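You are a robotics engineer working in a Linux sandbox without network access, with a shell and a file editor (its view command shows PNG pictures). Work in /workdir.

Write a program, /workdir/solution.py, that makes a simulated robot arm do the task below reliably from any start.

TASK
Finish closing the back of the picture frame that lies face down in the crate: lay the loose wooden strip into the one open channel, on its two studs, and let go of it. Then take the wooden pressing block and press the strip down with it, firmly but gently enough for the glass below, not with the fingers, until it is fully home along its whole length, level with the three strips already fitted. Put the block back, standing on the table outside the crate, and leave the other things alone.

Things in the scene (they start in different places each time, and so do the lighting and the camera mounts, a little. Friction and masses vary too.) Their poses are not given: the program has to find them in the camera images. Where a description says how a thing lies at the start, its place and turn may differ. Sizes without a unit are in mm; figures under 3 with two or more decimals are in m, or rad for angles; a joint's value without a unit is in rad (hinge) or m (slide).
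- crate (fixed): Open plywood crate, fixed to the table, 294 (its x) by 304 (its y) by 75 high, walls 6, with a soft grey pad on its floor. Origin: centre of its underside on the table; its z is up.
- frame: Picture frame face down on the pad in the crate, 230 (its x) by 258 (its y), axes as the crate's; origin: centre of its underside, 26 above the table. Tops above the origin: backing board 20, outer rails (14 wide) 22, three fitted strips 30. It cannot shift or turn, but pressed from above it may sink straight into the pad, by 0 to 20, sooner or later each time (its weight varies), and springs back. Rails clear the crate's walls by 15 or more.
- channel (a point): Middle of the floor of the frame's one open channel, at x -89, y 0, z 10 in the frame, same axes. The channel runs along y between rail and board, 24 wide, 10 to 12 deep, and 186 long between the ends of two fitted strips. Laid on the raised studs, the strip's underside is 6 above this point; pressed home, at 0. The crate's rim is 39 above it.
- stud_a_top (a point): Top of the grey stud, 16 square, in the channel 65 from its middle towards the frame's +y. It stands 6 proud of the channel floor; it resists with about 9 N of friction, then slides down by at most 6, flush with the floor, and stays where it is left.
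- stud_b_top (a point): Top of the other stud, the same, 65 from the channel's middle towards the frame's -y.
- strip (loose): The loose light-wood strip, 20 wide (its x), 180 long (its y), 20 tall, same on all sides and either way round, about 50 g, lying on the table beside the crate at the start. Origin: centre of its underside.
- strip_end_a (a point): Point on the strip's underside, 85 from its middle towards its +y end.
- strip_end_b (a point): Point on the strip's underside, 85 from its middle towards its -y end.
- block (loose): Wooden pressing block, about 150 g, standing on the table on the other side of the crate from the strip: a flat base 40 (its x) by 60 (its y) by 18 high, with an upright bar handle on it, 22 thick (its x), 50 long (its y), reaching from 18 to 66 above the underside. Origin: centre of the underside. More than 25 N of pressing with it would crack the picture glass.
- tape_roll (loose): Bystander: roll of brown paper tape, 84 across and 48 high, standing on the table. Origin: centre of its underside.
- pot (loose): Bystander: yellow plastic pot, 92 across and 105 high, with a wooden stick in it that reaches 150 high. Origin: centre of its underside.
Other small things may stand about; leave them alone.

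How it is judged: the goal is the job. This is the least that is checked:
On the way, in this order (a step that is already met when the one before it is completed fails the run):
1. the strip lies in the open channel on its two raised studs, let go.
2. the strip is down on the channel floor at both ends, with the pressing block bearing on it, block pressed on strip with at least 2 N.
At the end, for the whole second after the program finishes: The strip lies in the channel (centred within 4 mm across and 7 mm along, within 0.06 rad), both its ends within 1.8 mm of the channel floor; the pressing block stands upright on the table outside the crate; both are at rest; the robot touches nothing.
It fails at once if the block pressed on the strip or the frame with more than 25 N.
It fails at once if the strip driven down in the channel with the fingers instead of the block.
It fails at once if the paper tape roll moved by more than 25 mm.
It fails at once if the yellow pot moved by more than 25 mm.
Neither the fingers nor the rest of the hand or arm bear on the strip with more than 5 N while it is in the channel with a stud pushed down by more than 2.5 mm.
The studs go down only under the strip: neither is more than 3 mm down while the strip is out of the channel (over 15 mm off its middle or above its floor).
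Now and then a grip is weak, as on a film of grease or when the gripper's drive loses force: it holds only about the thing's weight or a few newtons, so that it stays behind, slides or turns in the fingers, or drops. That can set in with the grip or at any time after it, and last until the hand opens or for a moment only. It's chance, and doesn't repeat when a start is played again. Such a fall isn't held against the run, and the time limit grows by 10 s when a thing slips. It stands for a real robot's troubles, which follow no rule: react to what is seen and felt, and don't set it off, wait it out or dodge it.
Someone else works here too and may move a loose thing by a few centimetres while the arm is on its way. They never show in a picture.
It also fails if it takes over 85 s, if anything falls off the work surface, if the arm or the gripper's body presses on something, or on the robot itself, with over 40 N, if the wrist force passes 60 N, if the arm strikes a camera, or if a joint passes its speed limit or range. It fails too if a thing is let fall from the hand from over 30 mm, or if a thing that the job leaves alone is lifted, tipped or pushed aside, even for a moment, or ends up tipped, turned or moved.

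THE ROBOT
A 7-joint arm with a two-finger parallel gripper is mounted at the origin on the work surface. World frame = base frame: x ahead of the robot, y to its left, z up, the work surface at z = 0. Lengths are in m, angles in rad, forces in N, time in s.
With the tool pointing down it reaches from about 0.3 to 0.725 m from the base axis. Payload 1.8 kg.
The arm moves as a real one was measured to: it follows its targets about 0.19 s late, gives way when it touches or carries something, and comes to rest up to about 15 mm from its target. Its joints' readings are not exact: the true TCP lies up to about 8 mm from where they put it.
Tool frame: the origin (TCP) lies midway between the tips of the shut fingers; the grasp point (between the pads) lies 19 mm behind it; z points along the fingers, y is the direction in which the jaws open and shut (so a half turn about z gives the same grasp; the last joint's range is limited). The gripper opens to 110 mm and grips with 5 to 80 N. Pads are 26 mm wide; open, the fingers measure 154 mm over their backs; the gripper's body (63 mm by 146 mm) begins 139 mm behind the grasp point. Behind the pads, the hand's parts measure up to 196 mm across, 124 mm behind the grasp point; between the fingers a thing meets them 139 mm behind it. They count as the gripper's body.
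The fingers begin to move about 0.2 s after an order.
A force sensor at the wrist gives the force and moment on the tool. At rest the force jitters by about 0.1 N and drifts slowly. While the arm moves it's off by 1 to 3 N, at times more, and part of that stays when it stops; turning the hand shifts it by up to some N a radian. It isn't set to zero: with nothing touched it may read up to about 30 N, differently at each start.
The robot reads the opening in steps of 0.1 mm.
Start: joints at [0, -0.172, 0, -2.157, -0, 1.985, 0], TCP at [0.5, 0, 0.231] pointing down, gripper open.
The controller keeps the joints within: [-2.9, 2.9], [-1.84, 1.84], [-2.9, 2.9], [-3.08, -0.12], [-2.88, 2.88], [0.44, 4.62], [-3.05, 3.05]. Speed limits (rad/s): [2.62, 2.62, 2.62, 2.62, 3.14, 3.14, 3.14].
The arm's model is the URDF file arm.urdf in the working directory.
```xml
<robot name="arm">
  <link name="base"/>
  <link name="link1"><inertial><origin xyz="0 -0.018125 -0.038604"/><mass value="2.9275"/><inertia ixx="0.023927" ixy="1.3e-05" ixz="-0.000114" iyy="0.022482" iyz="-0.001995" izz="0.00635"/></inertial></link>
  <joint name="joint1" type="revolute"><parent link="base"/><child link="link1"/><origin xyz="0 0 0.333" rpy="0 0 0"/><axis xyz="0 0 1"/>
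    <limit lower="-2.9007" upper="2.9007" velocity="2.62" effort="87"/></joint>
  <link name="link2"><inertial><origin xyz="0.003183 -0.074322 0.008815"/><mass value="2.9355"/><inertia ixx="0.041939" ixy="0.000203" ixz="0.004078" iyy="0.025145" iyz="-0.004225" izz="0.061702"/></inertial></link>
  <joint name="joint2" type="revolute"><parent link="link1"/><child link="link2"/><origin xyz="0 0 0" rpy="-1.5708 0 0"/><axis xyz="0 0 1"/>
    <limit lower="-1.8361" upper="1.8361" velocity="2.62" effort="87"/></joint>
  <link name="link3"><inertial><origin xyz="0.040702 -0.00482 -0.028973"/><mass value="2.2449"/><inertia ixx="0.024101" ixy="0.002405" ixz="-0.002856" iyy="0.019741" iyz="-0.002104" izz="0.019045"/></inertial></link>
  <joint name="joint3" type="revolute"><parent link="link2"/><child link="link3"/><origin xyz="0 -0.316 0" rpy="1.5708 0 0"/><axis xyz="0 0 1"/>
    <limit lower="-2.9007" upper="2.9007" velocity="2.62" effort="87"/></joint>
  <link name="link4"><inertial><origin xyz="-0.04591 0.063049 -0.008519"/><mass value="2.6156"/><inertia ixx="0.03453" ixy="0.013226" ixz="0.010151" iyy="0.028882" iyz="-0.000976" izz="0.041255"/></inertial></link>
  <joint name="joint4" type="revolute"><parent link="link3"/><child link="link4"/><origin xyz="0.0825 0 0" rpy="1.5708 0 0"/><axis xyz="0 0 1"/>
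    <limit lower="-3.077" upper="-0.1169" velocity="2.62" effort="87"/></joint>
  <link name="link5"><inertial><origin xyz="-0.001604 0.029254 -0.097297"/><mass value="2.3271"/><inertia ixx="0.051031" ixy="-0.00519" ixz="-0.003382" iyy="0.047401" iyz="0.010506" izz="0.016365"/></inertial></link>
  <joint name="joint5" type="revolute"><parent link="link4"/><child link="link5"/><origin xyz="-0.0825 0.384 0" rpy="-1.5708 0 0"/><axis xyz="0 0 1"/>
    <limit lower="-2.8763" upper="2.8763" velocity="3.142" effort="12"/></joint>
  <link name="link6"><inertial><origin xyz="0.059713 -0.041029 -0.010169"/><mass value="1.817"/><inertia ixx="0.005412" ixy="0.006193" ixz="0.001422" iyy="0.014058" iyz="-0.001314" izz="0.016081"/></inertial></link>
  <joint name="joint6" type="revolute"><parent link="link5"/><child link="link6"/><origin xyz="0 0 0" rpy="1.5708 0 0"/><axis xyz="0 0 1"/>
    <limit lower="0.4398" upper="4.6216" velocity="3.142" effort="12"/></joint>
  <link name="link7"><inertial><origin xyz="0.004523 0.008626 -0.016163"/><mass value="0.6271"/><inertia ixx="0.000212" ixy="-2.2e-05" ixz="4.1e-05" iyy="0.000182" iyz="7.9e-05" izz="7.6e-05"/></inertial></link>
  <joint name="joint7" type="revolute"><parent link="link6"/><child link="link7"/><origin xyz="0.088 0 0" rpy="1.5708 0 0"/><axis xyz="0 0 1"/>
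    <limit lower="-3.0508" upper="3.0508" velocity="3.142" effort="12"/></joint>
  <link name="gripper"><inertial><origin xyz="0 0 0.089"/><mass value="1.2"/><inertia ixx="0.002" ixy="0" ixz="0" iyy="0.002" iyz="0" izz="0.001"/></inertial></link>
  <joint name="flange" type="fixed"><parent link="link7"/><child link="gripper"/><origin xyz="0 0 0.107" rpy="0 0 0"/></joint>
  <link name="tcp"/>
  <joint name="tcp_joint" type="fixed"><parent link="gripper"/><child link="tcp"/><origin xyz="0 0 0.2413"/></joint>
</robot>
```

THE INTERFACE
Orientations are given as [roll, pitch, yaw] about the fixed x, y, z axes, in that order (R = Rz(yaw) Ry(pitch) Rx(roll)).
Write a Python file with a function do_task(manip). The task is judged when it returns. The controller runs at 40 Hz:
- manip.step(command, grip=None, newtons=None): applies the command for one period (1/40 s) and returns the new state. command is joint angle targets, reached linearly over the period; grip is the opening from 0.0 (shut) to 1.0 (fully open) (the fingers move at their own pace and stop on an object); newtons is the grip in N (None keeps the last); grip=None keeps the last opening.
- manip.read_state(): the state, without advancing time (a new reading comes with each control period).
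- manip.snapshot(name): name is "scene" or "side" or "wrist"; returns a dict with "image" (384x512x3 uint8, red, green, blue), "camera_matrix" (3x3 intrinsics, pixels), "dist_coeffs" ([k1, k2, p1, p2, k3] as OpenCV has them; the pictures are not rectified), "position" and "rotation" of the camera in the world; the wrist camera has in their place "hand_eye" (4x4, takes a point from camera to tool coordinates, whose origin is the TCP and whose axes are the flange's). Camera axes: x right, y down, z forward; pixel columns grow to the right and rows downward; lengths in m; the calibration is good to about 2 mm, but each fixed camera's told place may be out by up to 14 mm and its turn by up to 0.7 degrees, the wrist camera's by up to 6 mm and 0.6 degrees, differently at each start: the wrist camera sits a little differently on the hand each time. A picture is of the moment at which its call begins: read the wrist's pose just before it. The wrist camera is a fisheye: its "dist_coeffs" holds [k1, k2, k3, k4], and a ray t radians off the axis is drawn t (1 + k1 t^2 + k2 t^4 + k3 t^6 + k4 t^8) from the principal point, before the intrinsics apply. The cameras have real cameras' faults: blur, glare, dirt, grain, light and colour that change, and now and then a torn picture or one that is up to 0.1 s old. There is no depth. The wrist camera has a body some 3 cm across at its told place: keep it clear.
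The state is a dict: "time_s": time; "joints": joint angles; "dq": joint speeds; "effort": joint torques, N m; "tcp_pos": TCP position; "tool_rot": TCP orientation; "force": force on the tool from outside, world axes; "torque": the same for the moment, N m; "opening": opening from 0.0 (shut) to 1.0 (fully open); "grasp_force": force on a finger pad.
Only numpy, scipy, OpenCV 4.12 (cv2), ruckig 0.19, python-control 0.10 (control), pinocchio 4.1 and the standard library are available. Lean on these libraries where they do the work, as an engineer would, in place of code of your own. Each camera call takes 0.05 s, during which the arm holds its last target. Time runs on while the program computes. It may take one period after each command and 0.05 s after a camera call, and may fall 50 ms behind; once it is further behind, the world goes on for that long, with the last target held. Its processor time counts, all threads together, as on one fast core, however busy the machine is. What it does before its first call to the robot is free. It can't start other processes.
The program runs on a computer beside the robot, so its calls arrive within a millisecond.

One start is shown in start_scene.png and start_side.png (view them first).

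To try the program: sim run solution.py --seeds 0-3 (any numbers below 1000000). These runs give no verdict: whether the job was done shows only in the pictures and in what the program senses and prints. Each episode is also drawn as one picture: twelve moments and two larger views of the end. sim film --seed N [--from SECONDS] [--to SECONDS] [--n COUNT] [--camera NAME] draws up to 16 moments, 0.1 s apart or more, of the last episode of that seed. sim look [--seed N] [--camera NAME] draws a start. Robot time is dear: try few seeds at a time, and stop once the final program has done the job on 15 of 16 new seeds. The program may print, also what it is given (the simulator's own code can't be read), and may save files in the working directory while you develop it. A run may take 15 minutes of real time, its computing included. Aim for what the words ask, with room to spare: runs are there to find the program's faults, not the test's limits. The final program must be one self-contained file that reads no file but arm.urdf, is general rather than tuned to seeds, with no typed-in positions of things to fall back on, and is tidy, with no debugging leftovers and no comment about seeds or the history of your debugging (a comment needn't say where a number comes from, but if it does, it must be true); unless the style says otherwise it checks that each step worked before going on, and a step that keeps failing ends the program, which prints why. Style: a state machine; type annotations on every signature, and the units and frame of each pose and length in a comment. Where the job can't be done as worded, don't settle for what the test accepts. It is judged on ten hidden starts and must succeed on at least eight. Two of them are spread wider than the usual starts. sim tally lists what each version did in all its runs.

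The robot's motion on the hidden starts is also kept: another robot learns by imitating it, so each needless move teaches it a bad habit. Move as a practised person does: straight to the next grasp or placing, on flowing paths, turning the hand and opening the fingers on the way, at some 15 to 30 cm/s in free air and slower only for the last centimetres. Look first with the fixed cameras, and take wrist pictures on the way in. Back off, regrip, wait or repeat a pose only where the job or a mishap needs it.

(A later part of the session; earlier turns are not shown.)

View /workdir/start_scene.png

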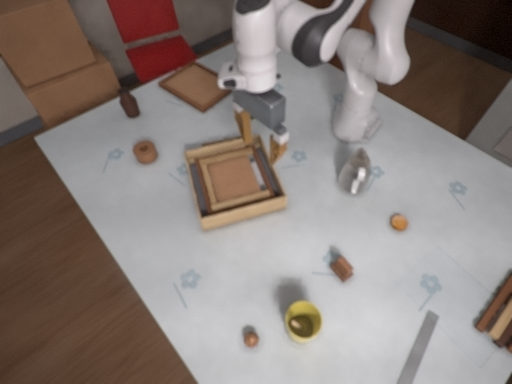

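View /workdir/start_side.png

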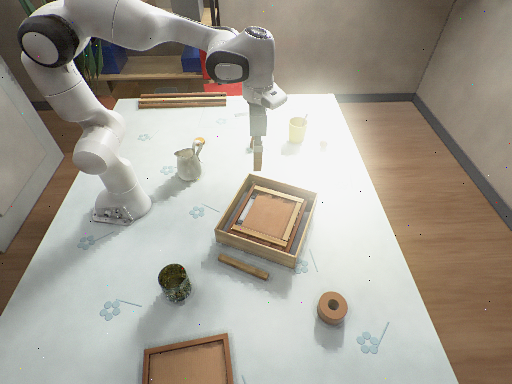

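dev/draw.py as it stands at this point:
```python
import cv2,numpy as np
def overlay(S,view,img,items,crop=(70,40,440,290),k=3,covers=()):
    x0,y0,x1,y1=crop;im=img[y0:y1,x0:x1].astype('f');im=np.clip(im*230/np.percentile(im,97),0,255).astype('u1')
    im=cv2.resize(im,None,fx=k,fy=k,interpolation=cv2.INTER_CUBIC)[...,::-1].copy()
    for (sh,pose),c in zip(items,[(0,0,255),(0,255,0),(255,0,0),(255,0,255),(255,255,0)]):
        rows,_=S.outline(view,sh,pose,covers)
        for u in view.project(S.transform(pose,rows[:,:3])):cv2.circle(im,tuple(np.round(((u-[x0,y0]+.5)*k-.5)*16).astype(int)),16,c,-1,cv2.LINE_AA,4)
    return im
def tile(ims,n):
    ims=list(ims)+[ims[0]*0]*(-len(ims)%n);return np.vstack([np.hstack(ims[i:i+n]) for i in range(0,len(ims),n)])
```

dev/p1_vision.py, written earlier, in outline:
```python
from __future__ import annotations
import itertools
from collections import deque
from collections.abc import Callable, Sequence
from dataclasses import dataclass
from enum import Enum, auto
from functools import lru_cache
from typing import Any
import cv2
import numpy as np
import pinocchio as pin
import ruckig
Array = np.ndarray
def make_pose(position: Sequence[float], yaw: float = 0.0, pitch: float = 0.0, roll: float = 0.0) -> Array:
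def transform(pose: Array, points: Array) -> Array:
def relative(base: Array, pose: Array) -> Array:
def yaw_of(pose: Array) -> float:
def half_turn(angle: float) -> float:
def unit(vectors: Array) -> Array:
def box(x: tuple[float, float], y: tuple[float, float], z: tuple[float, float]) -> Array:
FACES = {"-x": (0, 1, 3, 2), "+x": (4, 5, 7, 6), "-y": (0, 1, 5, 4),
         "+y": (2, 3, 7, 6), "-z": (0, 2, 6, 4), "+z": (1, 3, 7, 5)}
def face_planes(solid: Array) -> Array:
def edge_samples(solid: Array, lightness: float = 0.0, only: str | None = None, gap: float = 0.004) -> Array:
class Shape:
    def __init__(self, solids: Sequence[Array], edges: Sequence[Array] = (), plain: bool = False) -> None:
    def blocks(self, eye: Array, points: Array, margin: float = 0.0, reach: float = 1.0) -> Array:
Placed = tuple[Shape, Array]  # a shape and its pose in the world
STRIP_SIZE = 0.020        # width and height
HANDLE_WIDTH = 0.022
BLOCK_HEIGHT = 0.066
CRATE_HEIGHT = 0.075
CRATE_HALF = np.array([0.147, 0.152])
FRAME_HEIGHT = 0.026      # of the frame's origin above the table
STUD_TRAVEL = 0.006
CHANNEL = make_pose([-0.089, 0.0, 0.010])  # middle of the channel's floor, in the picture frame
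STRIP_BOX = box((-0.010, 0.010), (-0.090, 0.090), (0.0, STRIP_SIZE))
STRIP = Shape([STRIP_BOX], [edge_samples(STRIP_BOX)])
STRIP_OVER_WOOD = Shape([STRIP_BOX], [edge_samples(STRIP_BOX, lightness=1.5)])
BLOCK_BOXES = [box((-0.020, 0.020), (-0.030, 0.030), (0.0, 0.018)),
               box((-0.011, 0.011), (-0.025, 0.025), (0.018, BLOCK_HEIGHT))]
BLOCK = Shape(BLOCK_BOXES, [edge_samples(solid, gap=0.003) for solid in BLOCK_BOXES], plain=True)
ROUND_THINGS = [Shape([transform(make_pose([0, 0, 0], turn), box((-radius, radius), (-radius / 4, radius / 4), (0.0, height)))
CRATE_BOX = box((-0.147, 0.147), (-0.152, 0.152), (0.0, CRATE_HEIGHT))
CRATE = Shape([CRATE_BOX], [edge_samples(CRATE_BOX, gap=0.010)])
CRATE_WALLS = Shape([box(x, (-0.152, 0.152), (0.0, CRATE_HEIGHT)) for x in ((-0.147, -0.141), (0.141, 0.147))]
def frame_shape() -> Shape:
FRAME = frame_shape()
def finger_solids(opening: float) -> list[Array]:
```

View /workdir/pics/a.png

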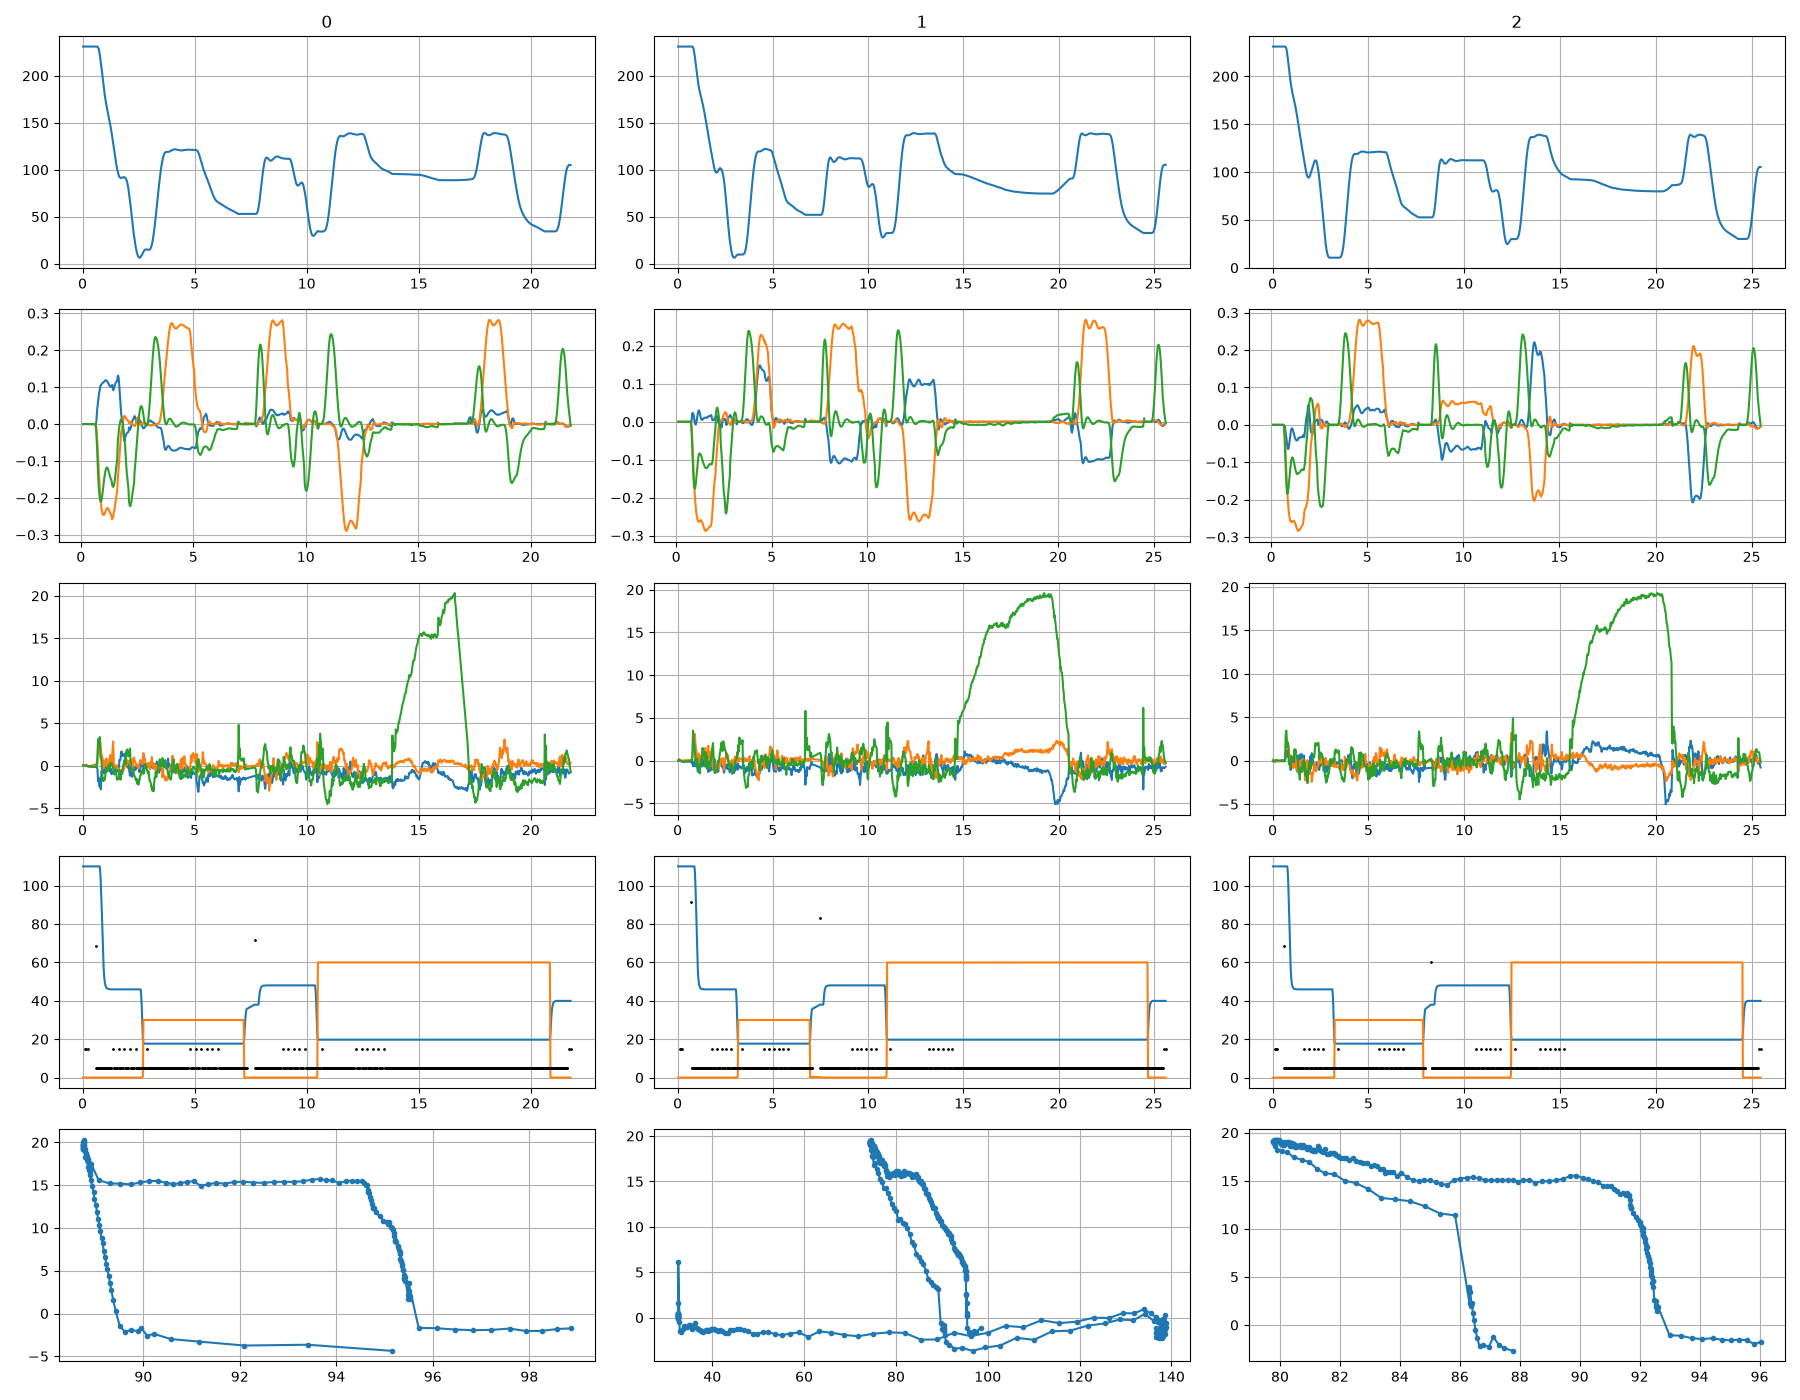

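```bash
cd /workdir/dev; cat > t4.py <<'E'
import pickle;from draw import *;import p1_vision as S
ims=[]
for s in (0,1,2):
    log,shots,_=pickle.load(open(f'../data/r{s}.pkl','rb'))
    for n,st,p in (shots[-8],shots[-3]):
        tool=S.make_pose(st['tcp_pos'],*st['tool_rot'][::-1]);v=S.View(p,tool,.02,np.eye(4));L=cv2.GaussianBlur(v.layers,(0,0),1)
        im=p['image'].astype('f');im=np.clip(im*230/np.percentile(im,97),0,255).astype('u1')
        ims+=[im[30:300,60:450,::-1],cv2.applyColorMap(np.clip(L[...,2]/(L[...,1]+.02)*450,0,255).astype('u1'),cv2.COLORMAP_TURBO)[30:300,60:450]]
cv2.imwrite('../pics/b.png',cv2.resize(tile(ims,4),None,fx=1.25,fy=1.25))
E
python3 t4.py
```

View /workdir/pics/b.png

View /workdir/pics/film_29_1.png

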